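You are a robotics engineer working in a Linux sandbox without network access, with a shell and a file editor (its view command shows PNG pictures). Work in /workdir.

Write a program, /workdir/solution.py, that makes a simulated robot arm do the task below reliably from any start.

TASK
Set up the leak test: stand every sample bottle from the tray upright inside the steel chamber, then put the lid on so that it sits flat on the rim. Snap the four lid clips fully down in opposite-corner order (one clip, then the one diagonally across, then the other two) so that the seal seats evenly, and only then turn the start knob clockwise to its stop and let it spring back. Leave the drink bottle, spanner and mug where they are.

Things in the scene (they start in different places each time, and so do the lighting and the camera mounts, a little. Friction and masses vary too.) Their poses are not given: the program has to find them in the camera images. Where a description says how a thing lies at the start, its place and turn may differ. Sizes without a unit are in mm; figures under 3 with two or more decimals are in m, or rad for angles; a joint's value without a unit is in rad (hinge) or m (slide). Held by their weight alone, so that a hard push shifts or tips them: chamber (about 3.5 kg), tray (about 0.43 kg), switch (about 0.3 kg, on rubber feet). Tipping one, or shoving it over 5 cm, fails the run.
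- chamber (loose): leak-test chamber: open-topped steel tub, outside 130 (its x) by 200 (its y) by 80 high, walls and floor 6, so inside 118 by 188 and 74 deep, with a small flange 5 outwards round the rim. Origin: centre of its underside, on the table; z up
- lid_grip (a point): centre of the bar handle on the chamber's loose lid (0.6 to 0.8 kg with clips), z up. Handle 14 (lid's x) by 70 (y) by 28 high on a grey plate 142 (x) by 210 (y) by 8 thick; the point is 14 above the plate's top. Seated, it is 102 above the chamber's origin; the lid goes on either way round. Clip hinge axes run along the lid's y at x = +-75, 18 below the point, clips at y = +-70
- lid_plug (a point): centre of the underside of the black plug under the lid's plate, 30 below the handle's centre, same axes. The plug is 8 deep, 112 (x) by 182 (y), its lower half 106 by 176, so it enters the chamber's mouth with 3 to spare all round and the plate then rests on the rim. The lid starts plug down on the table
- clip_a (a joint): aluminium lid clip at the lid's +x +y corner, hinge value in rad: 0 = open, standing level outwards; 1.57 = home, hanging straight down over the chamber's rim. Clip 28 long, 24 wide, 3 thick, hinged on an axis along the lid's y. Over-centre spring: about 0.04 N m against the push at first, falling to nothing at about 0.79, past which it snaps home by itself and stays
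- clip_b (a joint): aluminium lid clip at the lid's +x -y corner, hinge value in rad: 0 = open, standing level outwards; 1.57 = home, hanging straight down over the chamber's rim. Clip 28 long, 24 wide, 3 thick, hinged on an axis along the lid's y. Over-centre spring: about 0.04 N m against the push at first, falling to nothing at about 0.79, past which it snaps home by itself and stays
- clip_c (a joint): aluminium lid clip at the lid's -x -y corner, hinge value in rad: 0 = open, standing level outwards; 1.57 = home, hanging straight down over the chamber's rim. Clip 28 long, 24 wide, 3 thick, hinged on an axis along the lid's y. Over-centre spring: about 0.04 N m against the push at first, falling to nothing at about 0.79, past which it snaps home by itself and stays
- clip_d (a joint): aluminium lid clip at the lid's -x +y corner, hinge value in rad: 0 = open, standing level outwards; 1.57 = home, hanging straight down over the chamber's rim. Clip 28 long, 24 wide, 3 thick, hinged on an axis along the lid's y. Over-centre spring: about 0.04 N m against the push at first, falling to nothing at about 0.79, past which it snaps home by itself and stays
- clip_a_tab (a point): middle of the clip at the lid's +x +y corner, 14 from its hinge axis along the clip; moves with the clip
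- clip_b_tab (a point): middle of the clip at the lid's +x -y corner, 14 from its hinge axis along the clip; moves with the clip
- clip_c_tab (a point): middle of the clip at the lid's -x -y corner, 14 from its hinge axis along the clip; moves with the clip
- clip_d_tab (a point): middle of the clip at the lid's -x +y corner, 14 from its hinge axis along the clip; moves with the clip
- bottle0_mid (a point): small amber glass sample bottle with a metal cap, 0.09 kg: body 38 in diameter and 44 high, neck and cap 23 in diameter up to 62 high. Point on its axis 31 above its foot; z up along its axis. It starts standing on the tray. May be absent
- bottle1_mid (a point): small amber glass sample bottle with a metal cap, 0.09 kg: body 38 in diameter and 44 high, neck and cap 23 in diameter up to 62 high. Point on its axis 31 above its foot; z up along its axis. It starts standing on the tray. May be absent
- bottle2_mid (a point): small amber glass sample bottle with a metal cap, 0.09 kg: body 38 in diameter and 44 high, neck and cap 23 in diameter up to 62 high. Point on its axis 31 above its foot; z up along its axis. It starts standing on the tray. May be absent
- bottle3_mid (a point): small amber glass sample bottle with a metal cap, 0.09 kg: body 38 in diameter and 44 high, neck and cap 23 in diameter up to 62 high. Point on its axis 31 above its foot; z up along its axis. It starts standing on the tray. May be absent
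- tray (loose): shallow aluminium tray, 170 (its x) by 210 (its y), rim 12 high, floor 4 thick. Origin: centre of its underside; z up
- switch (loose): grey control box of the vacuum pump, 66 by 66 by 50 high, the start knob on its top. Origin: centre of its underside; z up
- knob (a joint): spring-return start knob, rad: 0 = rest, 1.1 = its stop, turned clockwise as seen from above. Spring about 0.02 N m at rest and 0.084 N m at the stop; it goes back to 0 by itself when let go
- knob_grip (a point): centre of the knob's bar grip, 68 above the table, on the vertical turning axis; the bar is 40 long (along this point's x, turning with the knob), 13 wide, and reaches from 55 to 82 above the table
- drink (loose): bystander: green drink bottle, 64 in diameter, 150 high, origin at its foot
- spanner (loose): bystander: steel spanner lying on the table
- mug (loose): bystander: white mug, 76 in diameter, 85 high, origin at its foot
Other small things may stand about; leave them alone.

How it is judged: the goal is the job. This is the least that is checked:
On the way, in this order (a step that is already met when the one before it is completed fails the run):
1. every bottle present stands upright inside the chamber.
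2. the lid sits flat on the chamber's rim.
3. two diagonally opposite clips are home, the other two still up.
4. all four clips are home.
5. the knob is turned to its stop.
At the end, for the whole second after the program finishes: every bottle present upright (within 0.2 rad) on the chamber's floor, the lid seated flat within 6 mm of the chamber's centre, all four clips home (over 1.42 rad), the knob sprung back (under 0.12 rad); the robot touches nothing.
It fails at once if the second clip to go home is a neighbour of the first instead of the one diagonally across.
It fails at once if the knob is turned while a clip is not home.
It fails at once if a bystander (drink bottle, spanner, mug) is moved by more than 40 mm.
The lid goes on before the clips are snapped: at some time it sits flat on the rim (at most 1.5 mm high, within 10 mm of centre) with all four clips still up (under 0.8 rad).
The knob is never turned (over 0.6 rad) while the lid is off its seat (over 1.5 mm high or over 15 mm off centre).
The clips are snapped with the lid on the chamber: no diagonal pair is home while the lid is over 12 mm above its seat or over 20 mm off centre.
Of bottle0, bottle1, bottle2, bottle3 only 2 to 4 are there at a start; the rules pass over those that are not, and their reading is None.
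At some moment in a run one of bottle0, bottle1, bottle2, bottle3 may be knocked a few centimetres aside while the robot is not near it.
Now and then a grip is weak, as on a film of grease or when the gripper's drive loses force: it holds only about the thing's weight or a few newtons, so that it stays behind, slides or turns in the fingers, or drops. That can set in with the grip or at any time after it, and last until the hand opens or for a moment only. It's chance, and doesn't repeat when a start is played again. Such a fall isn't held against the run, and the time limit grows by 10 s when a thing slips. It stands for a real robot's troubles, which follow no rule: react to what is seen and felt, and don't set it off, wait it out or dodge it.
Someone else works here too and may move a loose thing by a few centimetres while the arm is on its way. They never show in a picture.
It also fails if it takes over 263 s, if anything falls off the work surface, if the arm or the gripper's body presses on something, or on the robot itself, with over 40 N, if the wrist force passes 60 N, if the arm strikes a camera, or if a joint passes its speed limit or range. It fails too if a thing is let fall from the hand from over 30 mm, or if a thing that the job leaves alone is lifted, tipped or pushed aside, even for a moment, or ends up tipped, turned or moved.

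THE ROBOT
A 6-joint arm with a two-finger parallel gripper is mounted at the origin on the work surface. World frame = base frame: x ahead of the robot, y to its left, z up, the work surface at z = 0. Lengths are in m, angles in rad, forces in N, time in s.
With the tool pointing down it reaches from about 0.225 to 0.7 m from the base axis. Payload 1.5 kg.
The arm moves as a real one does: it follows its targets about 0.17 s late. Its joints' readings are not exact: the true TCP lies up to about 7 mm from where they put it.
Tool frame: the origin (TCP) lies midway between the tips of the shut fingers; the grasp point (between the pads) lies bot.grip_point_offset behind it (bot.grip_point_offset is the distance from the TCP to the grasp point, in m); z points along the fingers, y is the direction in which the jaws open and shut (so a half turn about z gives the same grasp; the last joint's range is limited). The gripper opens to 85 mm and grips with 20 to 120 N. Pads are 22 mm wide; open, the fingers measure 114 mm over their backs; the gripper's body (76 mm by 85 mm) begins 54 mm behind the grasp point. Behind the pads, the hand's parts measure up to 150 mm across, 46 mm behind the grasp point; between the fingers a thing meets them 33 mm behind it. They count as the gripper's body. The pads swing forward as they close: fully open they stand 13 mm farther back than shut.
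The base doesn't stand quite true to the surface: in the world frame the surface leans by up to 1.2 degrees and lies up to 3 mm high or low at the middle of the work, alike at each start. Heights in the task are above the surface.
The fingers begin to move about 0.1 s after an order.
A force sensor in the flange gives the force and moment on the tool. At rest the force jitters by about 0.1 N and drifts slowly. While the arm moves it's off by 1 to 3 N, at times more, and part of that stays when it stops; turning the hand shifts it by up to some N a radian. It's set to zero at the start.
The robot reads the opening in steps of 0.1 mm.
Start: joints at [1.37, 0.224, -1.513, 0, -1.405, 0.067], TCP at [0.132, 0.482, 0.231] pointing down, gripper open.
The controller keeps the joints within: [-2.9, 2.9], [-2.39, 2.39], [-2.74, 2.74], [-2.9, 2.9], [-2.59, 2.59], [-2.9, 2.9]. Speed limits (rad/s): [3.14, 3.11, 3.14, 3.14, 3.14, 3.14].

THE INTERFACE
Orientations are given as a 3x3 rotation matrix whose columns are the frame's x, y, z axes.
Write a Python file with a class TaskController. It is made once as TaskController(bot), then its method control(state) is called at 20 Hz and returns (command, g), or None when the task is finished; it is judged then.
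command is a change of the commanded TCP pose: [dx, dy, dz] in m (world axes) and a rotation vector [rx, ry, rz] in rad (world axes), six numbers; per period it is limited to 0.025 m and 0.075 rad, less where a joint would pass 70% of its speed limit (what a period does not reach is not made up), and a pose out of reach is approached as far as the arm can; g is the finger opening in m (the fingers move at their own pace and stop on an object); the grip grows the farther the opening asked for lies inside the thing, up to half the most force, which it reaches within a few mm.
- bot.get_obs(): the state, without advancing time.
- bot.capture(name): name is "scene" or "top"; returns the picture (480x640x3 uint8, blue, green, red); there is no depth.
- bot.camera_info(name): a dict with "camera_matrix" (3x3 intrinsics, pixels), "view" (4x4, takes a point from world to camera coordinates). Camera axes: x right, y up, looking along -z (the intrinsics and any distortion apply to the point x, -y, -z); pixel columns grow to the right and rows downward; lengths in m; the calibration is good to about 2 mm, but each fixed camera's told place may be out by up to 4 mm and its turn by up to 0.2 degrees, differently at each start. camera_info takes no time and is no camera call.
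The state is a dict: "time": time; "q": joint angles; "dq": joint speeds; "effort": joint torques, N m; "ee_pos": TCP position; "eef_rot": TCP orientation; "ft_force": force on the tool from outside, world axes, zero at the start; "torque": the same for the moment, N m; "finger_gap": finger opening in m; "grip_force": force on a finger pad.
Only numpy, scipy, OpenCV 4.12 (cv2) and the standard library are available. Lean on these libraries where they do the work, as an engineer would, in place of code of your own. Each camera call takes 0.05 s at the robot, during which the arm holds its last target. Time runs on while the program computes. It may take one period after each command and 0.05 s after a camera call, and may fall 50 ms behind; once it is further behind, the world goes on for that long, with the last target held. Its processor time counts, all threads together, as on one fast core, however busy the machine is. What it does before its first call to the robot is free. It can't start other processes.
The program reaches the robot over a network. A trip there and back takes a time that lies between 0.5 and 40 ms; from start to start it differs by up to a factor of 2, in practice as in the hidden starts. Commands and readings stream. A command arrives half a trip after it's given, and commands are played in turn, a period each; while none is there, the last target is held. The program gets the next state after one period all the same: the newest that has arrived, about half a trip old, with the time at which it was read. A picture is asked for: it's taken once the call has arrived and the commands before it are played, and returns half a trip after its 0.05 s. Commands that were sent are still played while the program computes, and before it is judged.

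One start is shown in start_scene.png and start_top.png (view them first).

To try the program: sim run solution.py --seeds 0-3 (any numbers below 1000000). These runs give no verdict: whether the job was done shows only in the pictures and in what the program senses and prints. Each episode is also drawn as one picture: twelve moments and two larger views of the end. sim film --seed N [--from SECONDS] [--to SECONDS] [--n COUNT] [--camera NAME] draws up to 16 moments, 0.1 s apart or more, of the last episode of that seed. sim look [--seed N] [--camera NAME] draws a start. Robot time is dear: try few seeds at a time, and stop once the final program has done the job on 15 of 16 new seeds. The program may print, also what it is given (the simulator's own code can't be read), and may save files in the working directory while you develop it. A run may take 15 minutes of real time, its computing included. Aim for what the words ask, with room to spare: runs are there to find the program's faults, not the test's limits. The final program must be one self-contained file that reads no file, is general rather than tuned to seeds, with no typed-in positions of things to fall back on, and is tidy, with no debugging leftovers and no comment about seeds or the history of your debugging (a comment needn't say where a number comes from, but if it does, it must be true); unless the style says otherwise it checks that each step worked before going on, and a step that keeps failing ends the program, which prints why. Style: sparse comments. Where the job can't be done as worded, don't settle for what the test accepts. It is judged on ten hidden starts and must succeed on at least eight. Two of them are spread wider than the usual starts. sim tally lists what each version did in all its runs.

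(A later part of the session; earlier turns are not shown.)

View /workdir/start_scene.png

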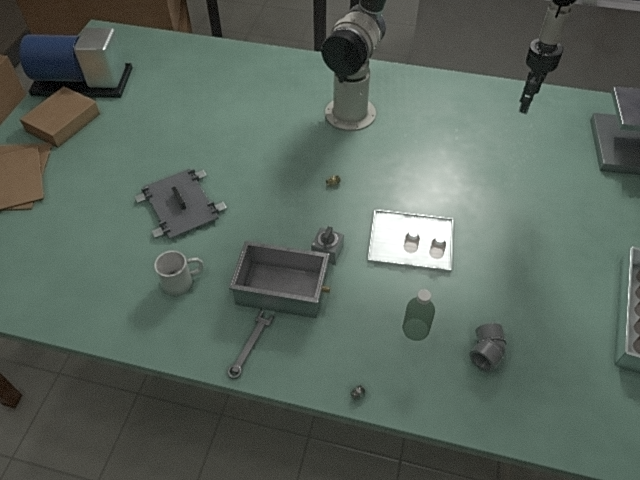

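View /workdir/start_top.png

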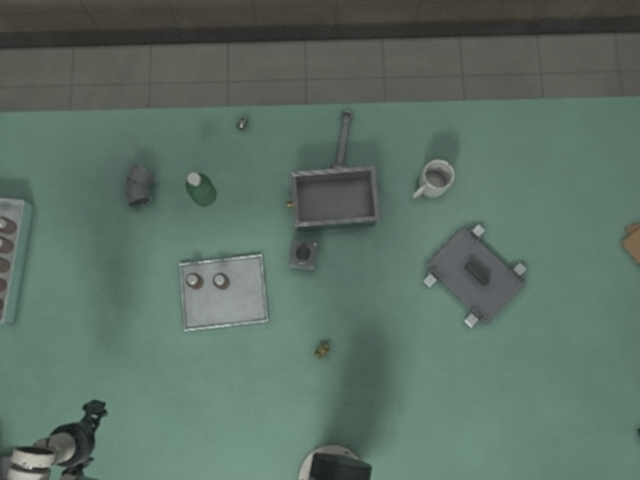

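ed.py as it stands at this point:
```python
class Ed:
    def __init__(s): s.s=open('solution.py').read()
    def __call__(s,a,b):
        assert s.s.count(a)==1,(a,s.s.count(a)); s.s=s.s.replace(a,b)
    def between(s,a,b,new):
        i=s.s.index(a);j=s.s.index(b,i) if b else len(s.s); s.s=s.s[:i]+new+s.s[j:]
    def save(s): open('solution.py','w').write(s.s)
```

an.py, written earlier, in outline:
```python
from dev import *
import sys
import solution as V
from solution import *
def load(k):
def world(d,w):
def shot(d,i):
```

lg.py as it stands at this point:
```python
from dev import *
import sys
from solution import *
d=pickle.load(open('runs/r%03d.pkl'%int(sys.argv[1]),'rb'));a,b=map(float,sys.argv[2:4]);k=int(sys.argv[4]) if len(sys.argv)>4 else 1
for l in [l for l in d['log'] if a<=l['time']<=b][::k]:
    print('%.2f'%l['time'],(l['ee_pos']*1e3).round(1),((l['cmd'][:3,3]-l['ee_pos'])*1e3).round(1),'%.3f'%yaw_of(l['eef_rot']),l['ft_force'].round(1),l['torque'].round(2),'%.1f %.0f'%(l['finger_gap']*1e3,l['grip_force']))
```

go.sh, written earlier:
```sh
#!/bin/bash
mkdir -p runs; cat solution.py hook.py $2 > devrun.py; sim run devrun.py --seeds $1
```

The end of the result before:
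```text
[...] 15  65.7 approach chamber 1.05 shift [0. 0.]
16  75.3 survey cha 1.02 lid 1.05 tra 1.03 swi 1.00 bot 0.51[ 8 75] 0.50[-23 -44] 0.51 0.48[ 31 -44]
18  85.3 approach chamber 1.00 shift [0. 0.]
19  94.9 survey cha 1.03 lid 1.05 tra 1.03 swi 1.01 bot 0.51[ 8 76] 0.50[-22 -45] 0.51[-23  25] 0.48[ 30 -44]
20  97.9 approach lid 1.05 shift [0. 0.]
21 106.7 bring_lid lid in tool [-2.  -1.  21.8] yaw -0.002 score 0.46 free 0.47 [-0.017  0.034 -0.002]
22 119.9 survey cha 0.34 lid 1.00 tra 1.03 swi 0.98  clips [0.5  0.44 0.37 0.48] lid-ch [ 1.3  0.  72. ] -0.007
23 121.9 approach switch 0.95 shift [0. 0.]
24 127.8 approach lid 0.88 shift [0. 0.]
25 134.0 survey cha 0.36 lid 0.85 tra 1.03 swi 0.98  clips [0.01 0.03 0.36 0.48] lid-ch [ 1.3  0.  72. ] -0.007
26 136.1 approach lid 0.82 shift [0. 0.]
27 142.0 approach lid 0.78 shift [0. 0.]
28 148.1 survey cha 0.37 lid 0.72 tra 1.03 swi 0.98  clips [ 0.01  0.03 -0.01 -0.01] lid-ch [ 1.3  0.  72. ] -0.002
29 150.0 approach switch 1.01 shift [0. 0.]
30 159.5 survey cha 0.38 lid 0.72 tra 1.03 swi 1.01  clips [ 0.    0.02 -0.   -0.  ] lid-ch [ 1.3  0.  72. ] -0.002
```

```bash
cd /workdir; python3 - <<'E'
from ed import Ed
r=Ed()
r("CAP_GRIP, CAP_GAP = 0.048, 0.042  # fingertips above the bottle's foot; opening round the cap","CAP_GRIP = 0.048  # fingertips above the bottle's foot\nCAP_GAP, RELEASE_GAP = 0.042, 0.034")
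r("clearance(points, T, CAP_GAP, (CAP","clearance(points, T, RELEASE_GAP, (CAP")
r("yield from arm.fingers(CAP_GAP)","yield from arm.fingers(RELEASE_GAP)")
r.save()
E
cat > hookA.py <<'E'

_B2=TaskController
class TaskController(_B2):
    def topple(s,where):
        w,arm=s.world,s.arm
        b=[b for b in w.bottles if b.model is BOTTLE and not s.is_stowed(b)][0]
        g=hand_pose(b.T,(0,0,CAP_GRIP),np.arctan2(b.T[1,3],b.T[0,3])-yaw_of(b.T));arm.opening=CAP_GAP
        yield from s.travel(raised(g,.05));yield from s.reach_down(g);yield from arm.grip(.023);w.bottles.remove(b)
        F=s.open_ground(b) if where=='table' else facing(w.chamber.T)@frame((0,0,.006),(0,0,1.57))
        P=F@frame((0.0,0,.017),(0,-.8,0))@hand_pose(np.eye(4),(0,0,CAP_GRIP))
        yield from s.travel(raised(P,.11),BOTTLE_LOAD);yield from s.reach_down(P,.05);yield from arm.fingers(.04);yield from arm.wait(.5);yield from arm.rise(.1)
    def run(s):
        w=s.world;w.first_look(s.look());yield from s.calibrate();yield from s.survey()
        yield from s.topple('table');yield from s.survey()
        yield from s.topple('chamber');yield from s.survey()
        yield from s.fill_chamber()
E
./go.sh 5 hookA.py
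```

```text
seed 5: ran (137.07 s, 1.83 s of it while the program computed)
  peaks (forces smoothed over 0.04 s; joint_speed as a share of its limit): {'wrist_N': 20.02, 'joint_speed': 0.68}; upsets: ['bottle2 knocked at 77.7 s']
  printed:
    /workdir/runs/r007.pkl
      19.9 s  calibrated, largest misfit 1.4 sigma
      52.2 s  a bottle lies on its side
      92.5 s  load a bottle: ok
      92.5 s  a bottle lies on its side
     135.5 s  load a bottle: ok
     135.5 s  done
seed 5 drawn, picture: /workdir/pics/film_27_5.png
1 run
```

```bash
cd /workdir; cat > t7.py <<'E'
from an import *
k=int(sys.argv[1]);d=load(k);T=[]
for i,s in enumerate(d['shots']):
    if s['who']!='survey' or s['st']['time']<float(sys.argv[2]):continue
    s,W,I,P=shot(d,i);N=world(d,d['shots'][i+1]['world'] if i+1<len(d['shots']) else d['end'])
    for b in N.bottles:
        print(i,round(s['st']['time']),b.model is LYING,b.T[:3,3].round(3),[scores([p],b.model,b.T[None]).round(2) for p in P],'as upright %.2f'%fit(P[:1],BOTTLE,b.T,SLIDE,reach=.024)[1],'as lying %.2f'%fit(P[:1],LYING,b.T,reach=.024,twist=3.1)[1])
        T+=[crop(V,p,im,b.model,b.T,r=24,k=5,z=.02) for p,im in zip(P,I)]
sheet('o.png',T,8)
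E
python3 t7.py 7 30; sim film --seed 5 --from 93 --to 122 --n 16
```

View /workdir/pics/o.png

```text
8 37 True [ 0.384  0.328 -0.001] [array([0.55]), array([0.47])] as upright 0.30 as lying 0.55
9 52 True [ 0.609 -0.08   0.005] [array([0.58]), array([0.59])] as upright 0.30 as lying 0.58
9 52 True [ 0.384  0.328 -0.001] [array([0.55]), array([0.47])] as upright 0.30 as lying 0.55
11 78 False [ 0.333 -0.083  0.001] [array([0.58]), array([0.5])] as upright 0.58 as lying 0.28
11 78 True [ 0.384  0.328 -0.001] [array([0.55]), array([0.48])] as upright 0.30 as lying 0.55
14 93 False [0.647 0.009 0.004] [array([0.47]), array([0.28])] as upright 0.47 as lying 0.30
14 93 True [ 0.384  0.328 -0.001] [array([0.55]), array([0.47])] as upright 0.31 as lying 0.55
16 116 False [ 0.353  0.361 -0.001] [array([0.52]), array([0.62])] as upright 0.52 as lying 0.29
16 116 False [0.647 0.009 0.004] [array([0.47]), array([0.29])] as upright 0.47 as lying 0.31
19 136 False [ 0.633 -0.082  0.004] [array([0.49]), array([0.36])] as upright 0.49 as lying 0.29
19 136 False [0.647 0.009 0.004] [array([0.47]), array([0.29])] as upright 0.47 as lying 0.31
picture: /workdir/pics/part_1_5.png
```

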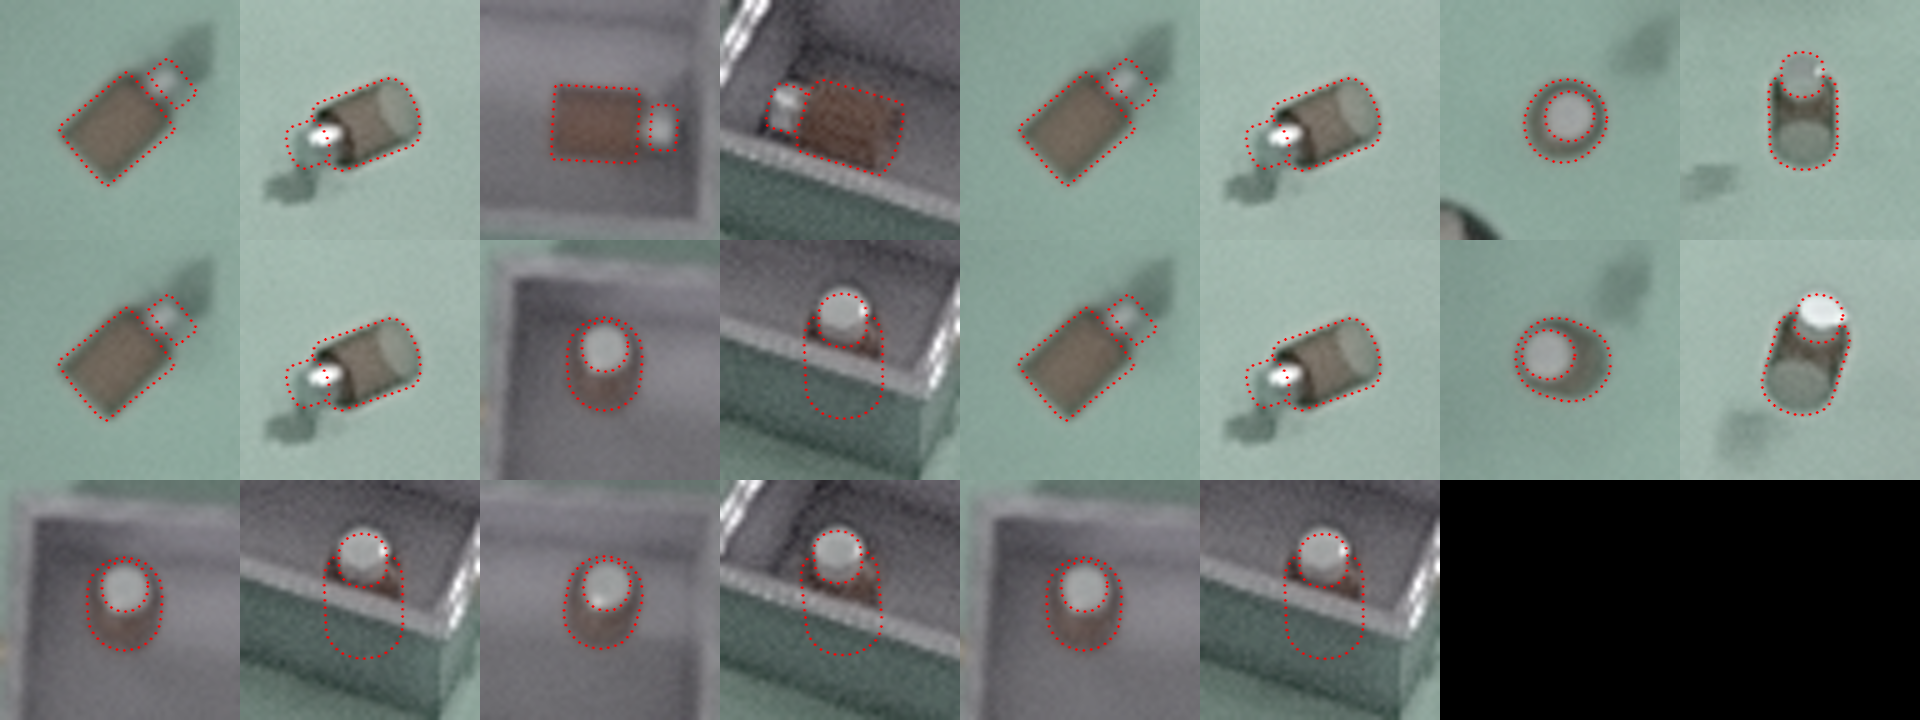

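```bash
cd /workdir; python3 - <<'E'
from ed import Ed
r=Ed()
r("""            if score > 0.33 and len(found) < 4:
""","""            if model is BOTTLE and 0.3 < score < 0.45 and fit(top, LYING, T, reach=0.02, twist=np.pi)[1] > score:
                continue
            if score > 0.3 and len(found) < (self.count or 4):
""")
r("self.bottles)[:self.count - in_hand]","self.bottles)")
r("self.count = max(self.count, len(self.bottles))","self.count = self.count or len(self.bottles)")
r("def move(self, T, speed=0.28):","def move(self, T, speed=0.28, spin=1.3):")
r("1.5 * turn / 1.3,","1.5 * turn / spin,")
r("""        if np.linalg.norm(goal[:3, 3] - self.state["ee_pos"]) > 0.006:  # some commands were cut short
""","""        error = np.linalg.inv(goal) @ self.pose()
        if np.linalg.norm(error[:3, 3]) > 0.006 or Rotation.from_matrix(error[:3, :3]).magnitude() > 0.02:
            # Some commands were cut short by the joints' speed limits.
""")
r("slant(-cap, BOTTLE_R), 0.002))","slant(-cap, BOTTLE_R), 0.002), spin=0.8)")
r("arm.move(slant(cap, 0.06))","arm.move(slant(cap, 0.06), spin=0.8)")
r.save()
E
cat > hookB.py <<'E'

_B2=TaskController
class TaskController(_B2):
    n=0
    def fill_chamber(s):
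        return; yield
    def lower_lid(s,in_hand,search):
        s.n+=1
        if s.n<=2:
            yield from s.arm.move(s.over_seat(in_hand,[(-.03,.025,.025),(-.02,-.125,.02)][s.n-1]))
            yield from s.arm.wait(.4)
            s.arm.opening=.03;yield from s.arm.wait(.5);s.arm.opening=0;yield from s.arm.wait(1)
        yield from super().lower_lid(in_hand,search)
    def run(s):
        w=s.world;w.first_look(s.look());yield from s.calibrate();yield from s.survey()
        yield from s.persist("seat the lid", s.place_lid, s.lid_seated)
E
cat > hookC.py <<'E'

EASY_STRETCH=0.66
_B2=TaskController
class TaskController(_B2):
    def fill_chamber(s):
        if not s.stowed(): yield from s.persist("load a bottle", s.load_bottle, lambda: s.stowed() > 0)
E
./go.sh 9 hookB.py; ./go.sh 11 hookC.py
```

```text
seed 9: ran (63.58 s, 2.12 s of it while the program computed)
  peaks (forces smoothed over 0.04 s; joint_speed as a share of its limit): {'wrist_N': 52.51, 'joint_speed': 0.39}; upsets: ['chamber was moved 22 mm at 8.6 s', 'bottle3 knocked at 37.9 s']
  printed:
    /workdir/runs/r008.pkl
      10.4 s  the chamber has moved 22 mm
      21.4 s  calibrated, largest misfit 1.7 sigma
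      35.9 s  the lid rests +18.3 mm from its seat
      39.6 s  the lid rests +15.9 mm from its seat
      43.2 s  the lid rests +15.9 mm from its seat
      47.2 s  the lid rests +15.8 mm from its seat
      50.6 s  the lid rests +15.9 mm from its seat
      54.1 s  the lid rests +15.8 mm from its seat
      60.4 s  lid handle +0.0 mm from its seated height
      62.1 s  seat the lid: ok
      62.1 s  done
seed 9 drawn, picture: /workdir/pics/film_28_9.png
1 run
seed 11: ran (98.0 s, 1.2 s of it while the program computed)
  peaks (forces smoothed over 0.04 s; joint_speed as a share of its limit): {'wrist_N': 24.84, 'joint_speed': 0.39}; upsets: ['bottle2 knocked at 26.0 s']
  printed:
    /workdir/runs/r009.pkl
       0.0 s  found 2 sample bottles
      18.7 s  calibrated, largest misfit 1.6 sigma
      34.6 s  load a bottle: ok
      48.9 s  the lid rests +0.3 mm from its seat
      53.5 s  lid handle -0.5 mm from its seated height
      55.4 s  seat the lid: ok
      61.8 s  clip pushed back with 2.3 N
      68.1 s  clip pushed back with 1.8 N
      70.0 s  snap a diagonal pair of clips: ok
      76.3 s  clip pushed back with 2.9 N
      82.6 s  clip pushed back with 2.1 N
      84.5 s  snap a diagonal pair of clips: ok
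      92.9 s  knob turned 1.12 rad, torque jump 0.14 N m
      96.5 s  turn the knob: ok
      96.5 s  done
seed 11 drawn, picture: /workdir/pics/film_29_11.png
1 run
```

```bash
cd /workdir; python3 lg.py 8 31 36.5 2; sim film --seed 9 --from 31 --to 38 --n 12
```

View /workdir/pics/film_29_11.png

```text
31.00 [555.7  -8.2 141.1] [-1.9  6.3 -3.4] -1.435 [-5.2  0.6 -6.9] [0.07 0.01 0.08] 12.7 61
31.10 [555.   -4.2 140.3] [-1.2  2.3 -2.6] -1.443 [-4.3 -0.2 -6. ] [ 0.07 -0.02  0.06] 12.7 61
31.20 [554.2  -2.8 139.3] [-0.4  0.9 -1.6] -1.446 [-5.3  0.  -7.2] [ 0.04 -0.01  0.08] 12.7 61
31.30 [554.   -2.3 138.8] [-0.2  0.4 -1.1] -1.447 [-5.2  0.  -7.1] [ 0.02 -0.02  0.07] 12.7 61
31.60 [553.9  -1.7 138.4] [ 0.9  0.2 -1. ] -1.447 [-5.8 -0.1 -6.3] [ 0.02 -0.04  0.1 ] 12.7 61
31.70 [553.9  -1.4 138.4] [ 7.6  3.1 -3.1] -1.447 [-5.5 -0.2 -6.6] [-0.02 -0.04  0.08] 12.7 61
31.80 [555.8   0.2 138. ] [17.   6.9 -6.2] -1.447 [-7.  -0.8 -6.5] [-0.03  0.17  0.08] 12.7 61
31.90 [566.2   4.2 136.2] [20.1  9.7 -8.8] -1.446 [-5.2 -0.3 -5.8] [-0.03  0.03  0.08] 12.7 61
32.00 [578.9   9.9 132.4] [20.8 11.1 -9.3] -1.446 [-4.7 -0.5 -6.6] [-0.02  0.01  0.07] 12.7 61
32.10 [591.5  16.5 128. ] [19.3 10.7 -8.4] -1.445 [-4.4  0.8 -7.8] [ 0.   -0.    0.08] 12.7 61
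32.20 [603.7  23.1 123.8] [13.7  7.9 -6.3] -1.444 [-4.8 -0.2 -7.3] [ 0.04 -0.06  0.08] 12.7 61
32.30 [612.9  28.3 120.3] [ 5.4  3.2 -3.2] -1.444 [-4.2  0.  -7.1] [ 0.07 -0.14  0.08] 12.7 61
32.40 [616.8  30.9 118.3] [ 1.5  0.6 -1.2] -1.443 [-4.9  0.1 -6.6] [ 0.05 -0.07  0.08] 12.7 61
32.50 [617.8  31.6 117.9] [ 0.5 -0.  -0.7] -1.444 [-5.1 -0.1 -6.6] [ 0.02 -0.03  0.08] 12.7 61
32.60 [618.2  31.7 118.1] [ 0.1 -0.1 -0.9] -1.444 [-5.4 -0.2 -6.6] [ 0.02 -0.03  0.09] 12.7 61
32.70 [618.4  31.7 118.1] [-0.1 -0.1 -1. ] -1.444 [-5.6  0.3 -6.8] [ 0.02 -0.02  0.08] 12.7 61
32.80 [618.6  31.7 118.3] [-0.3 -0.1 -1.1] -1.444 [-4.8 -0.5 -0.1] [-0.01 -0.03  0.08] 17.4 0
32.90 [619.3  31.8 119. ] [-1.  -0.2 -1.8] -1.444 [-4.4 -0.6 -0.1] [ 0.   -0.03  0.06] 29.8 0
33.00 [619.3  31.8 119. ] [-1.  -0.2 -1.9] -1.444 [-4.6 -0.4 -0.6] [ 0.   -0.03  0.07] 30.0 0
33.10 [619.2  31.8 119. ] [-0.9 -0.2 -1.9] -1.444 [-4.7 -0.4 -0.5] [ 0.01 -0.02  0.07] 30.0 0
33.20 [619.2  31.7 119. ] [-0.9 -0.2 -1.8] -1.444 [-4.2 -0.8 -0.2] [ 0.01 -0.04  0.06] 30.0 0
33.30 [619.1  31.7 118.4] [-0.8 -0.2 -1.3] -1.444 [-4.9 -0.5 -1.1] [-0.01 -0.02  0.08] 25.2 0
33.40 [618.9  31.7 118.5] [-0.6 -0.1 -1.3] -1.444 [-6.4 -0.6  4.5] [0.01 0.23 0.11] 11.2 60
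33.50 [618.8  31.7 118.5] [-0.5 -0.2 -1.3] -1.444 [-6.5 -2.2  1.4] [-0.39  0.32  0.09] 11.1 59
33.60 [618.8  31.7 118.5] [-0.5 -0.2 -1.3] -1.444 [-6.8 -2.5  1.1] [-0.39  0.33  0.09] 11.1 59
33.70 [618.8  31.7 118.5] [-0.5 -0.2 -1.3] -1.444 [-6.6 -2.3  1.3] [-0.38  0.33  0.1 ] 11.1 59
33.80 [618.8  31.7 118.5] [-0.5 -0.2 -1.3] -1.444 [-6.5 -2.3  1.3] [-0.38  0.32  0.1 ] 11.1 59
33.90 [618.8  31.7 118.5] [-0.5 -0.2 -1.3] -1.444 [-6.5 -2.5  1.4] [-0.38  0.33  0.08] 11.1 59
34.00 [618.8  31.7 118.5] [-0.5 -0.2 -1.3] -1.444 [-6.7 -2.1  1.1] [-0.38  0.32  0.1 ] 11.1 59
34.10 [618.8  31.7 118.5] [-0.5 -0.2 -1.3] -1.444 [-6.8 -2.5  1.3] [-0.38  0.33  0.09] 11.1 59
34.20 [618.8  31.7 118.5] [ 0.3 -0.6 -1. ] -1.444 [-6.8 -2.1  1.4] [-0.39  0.33  0.1 ] 11.1 59
34.30 [618.8  31.7 118.5] [ 5.5 -3.8  1.4] -1.444 [-7.  -2.6 -0.4] [-0.46  0.4   0.09] 11.1 59
34.40 [620.7  32.  118.8] [11.9 -9.3  4.8] -1.442 [-6.1  0.1 -6.9] [0.03 0.1  0.06] 11.1 59
34.50 [627.2  30.2 121. ] [ 14.2 -13.1   6.6] -1.439 [-5.2  1.4 -8.1] [0.05 0.03 0.07] 11.1 59
34.60 [635.5  25.4 124.7] [ 12.9 -12.9   6.1] -1.439 [-5.  -0.1 -6.9] [ 0.02 -0.03  0.09] 11.1 59
34.70 [643.4  20.3 128. ] [ 7.8 -9.8  4.1] -1.440 [-4.4  0.1 -6.9] [-0.02 -0.06  0.09] 11.1 59
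34.80 [648.8  16.5 130.1] [ 2.5 -6.   0.3] -1.440 [-4.7 -0.6 -6.5] [-0.03 -0.11  0.08] 11.1 59
34.90 [650.6  13.9 130.3] [ 0.7 -3.4 -4.2] -1.441 [-4.4 -0.3 -7.4] [-0.03 -0.03  0.07] 11.1 59
35.00 [650.4  12.5 129. ] [ 0.8 -2.  -8.4] -1.442 [-4.1  0.3 -6.7] [-0.01 -0.05  0.07] 11.1 59
35.10 [651.5  11.8 126.9] [ -0.3  -1.3 -11.9] -1.443 [-5.7  0.2 -6. ] [-0.   -0.    0.08] 11.1 59
35.20 [652.8  11.4 122.1] [ -1.7  -1.  -11.3] -1.444 [-5.5 -0.6 -6.2] [ 0.01 -0.08  0.08] 11.1 59
35.30 [651.6  11.1 115.6] [-0.4 -0.6 -6.6] -1.444 [-4.7  0.2 -6.7] [0.01 0.   0.08] 11.1 59
35.40 [651.1  10.9 111.6] [ 0.  -0.5 -2.5] -1.444 [-5.3 -0.1 -6.9] [ 0.01 -0.02  0.08] 11.1 59
35.50 [651.2  10.8 110.5] [-0.1 -0.4 -1.4] -1.444 [-5.9  0.3 -3.4] [0.04 0.09 0.09] 11.1 59
35.60 [651.5  10.8 110.5] [-0.4 -0.4 -1.4] -1.444 [-6.1  0.  -3.2] [0.01 0.12 0.07] 11.1 59
35.70 [651.7  10.8 110.5] [-0.6 -0.4 -1.4] -1.444 [-5.5  0.4  0.4] [0.04 0.1  0.09] 11.1 59
35.80 [651.7  10.8 110.4] [-0.6 -0.4 -2. ] -1.444 [-6.2  0.6  2.8] [0.06 0.19 0.08] 11.1 60
35.90 [651.7  10.8 110.4] [-0.6 -0.4 -0.1] -1.444 [-6.8  0.9  6.7] [0.08 0.34 0.07] 11.1 60
36.00 [651.7  10.8 110.4] [-0.6 -0.4  2.7] -1.444 [-7.   0.7  7. ] [0.09 0.34 0.07] 11.1 60
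36.10 [651.7  10.8 110.4] [-0.6 -0.4  7. ] -1.444 [-7.1  0.8  7.2] [0.09 0.34 0.08] 11.1 60
36.20 [651.6  10.8 110.4] [-0.5 -0.2  7.2] -1.444 [-1.9  0.8  4.2] [ 0.1  -0.63  0.08] 11.1 60
36.30 [649.7  10.7 110.5] [1.3 1.  3.3] -1.444 [-4.7  0.3 -2.8] [ 0.02 -0.18  0.08] 11.1 59
36.40 [649.2  10.6 110.5] [ 1.6  2.5 -2. ] -1.444 [-4.7  0.5 -3.1] [ 0.02 -0.18  0.08] 11.1 59
36.50 [649.2  10.6 110.5] [ 1.4  3.6 -5.9] -1.444 [-7.2  0.7 -2.1] [0.   0.24 0.11] 11.1 59
picture: /workdir/pics/part_2_9.png
```

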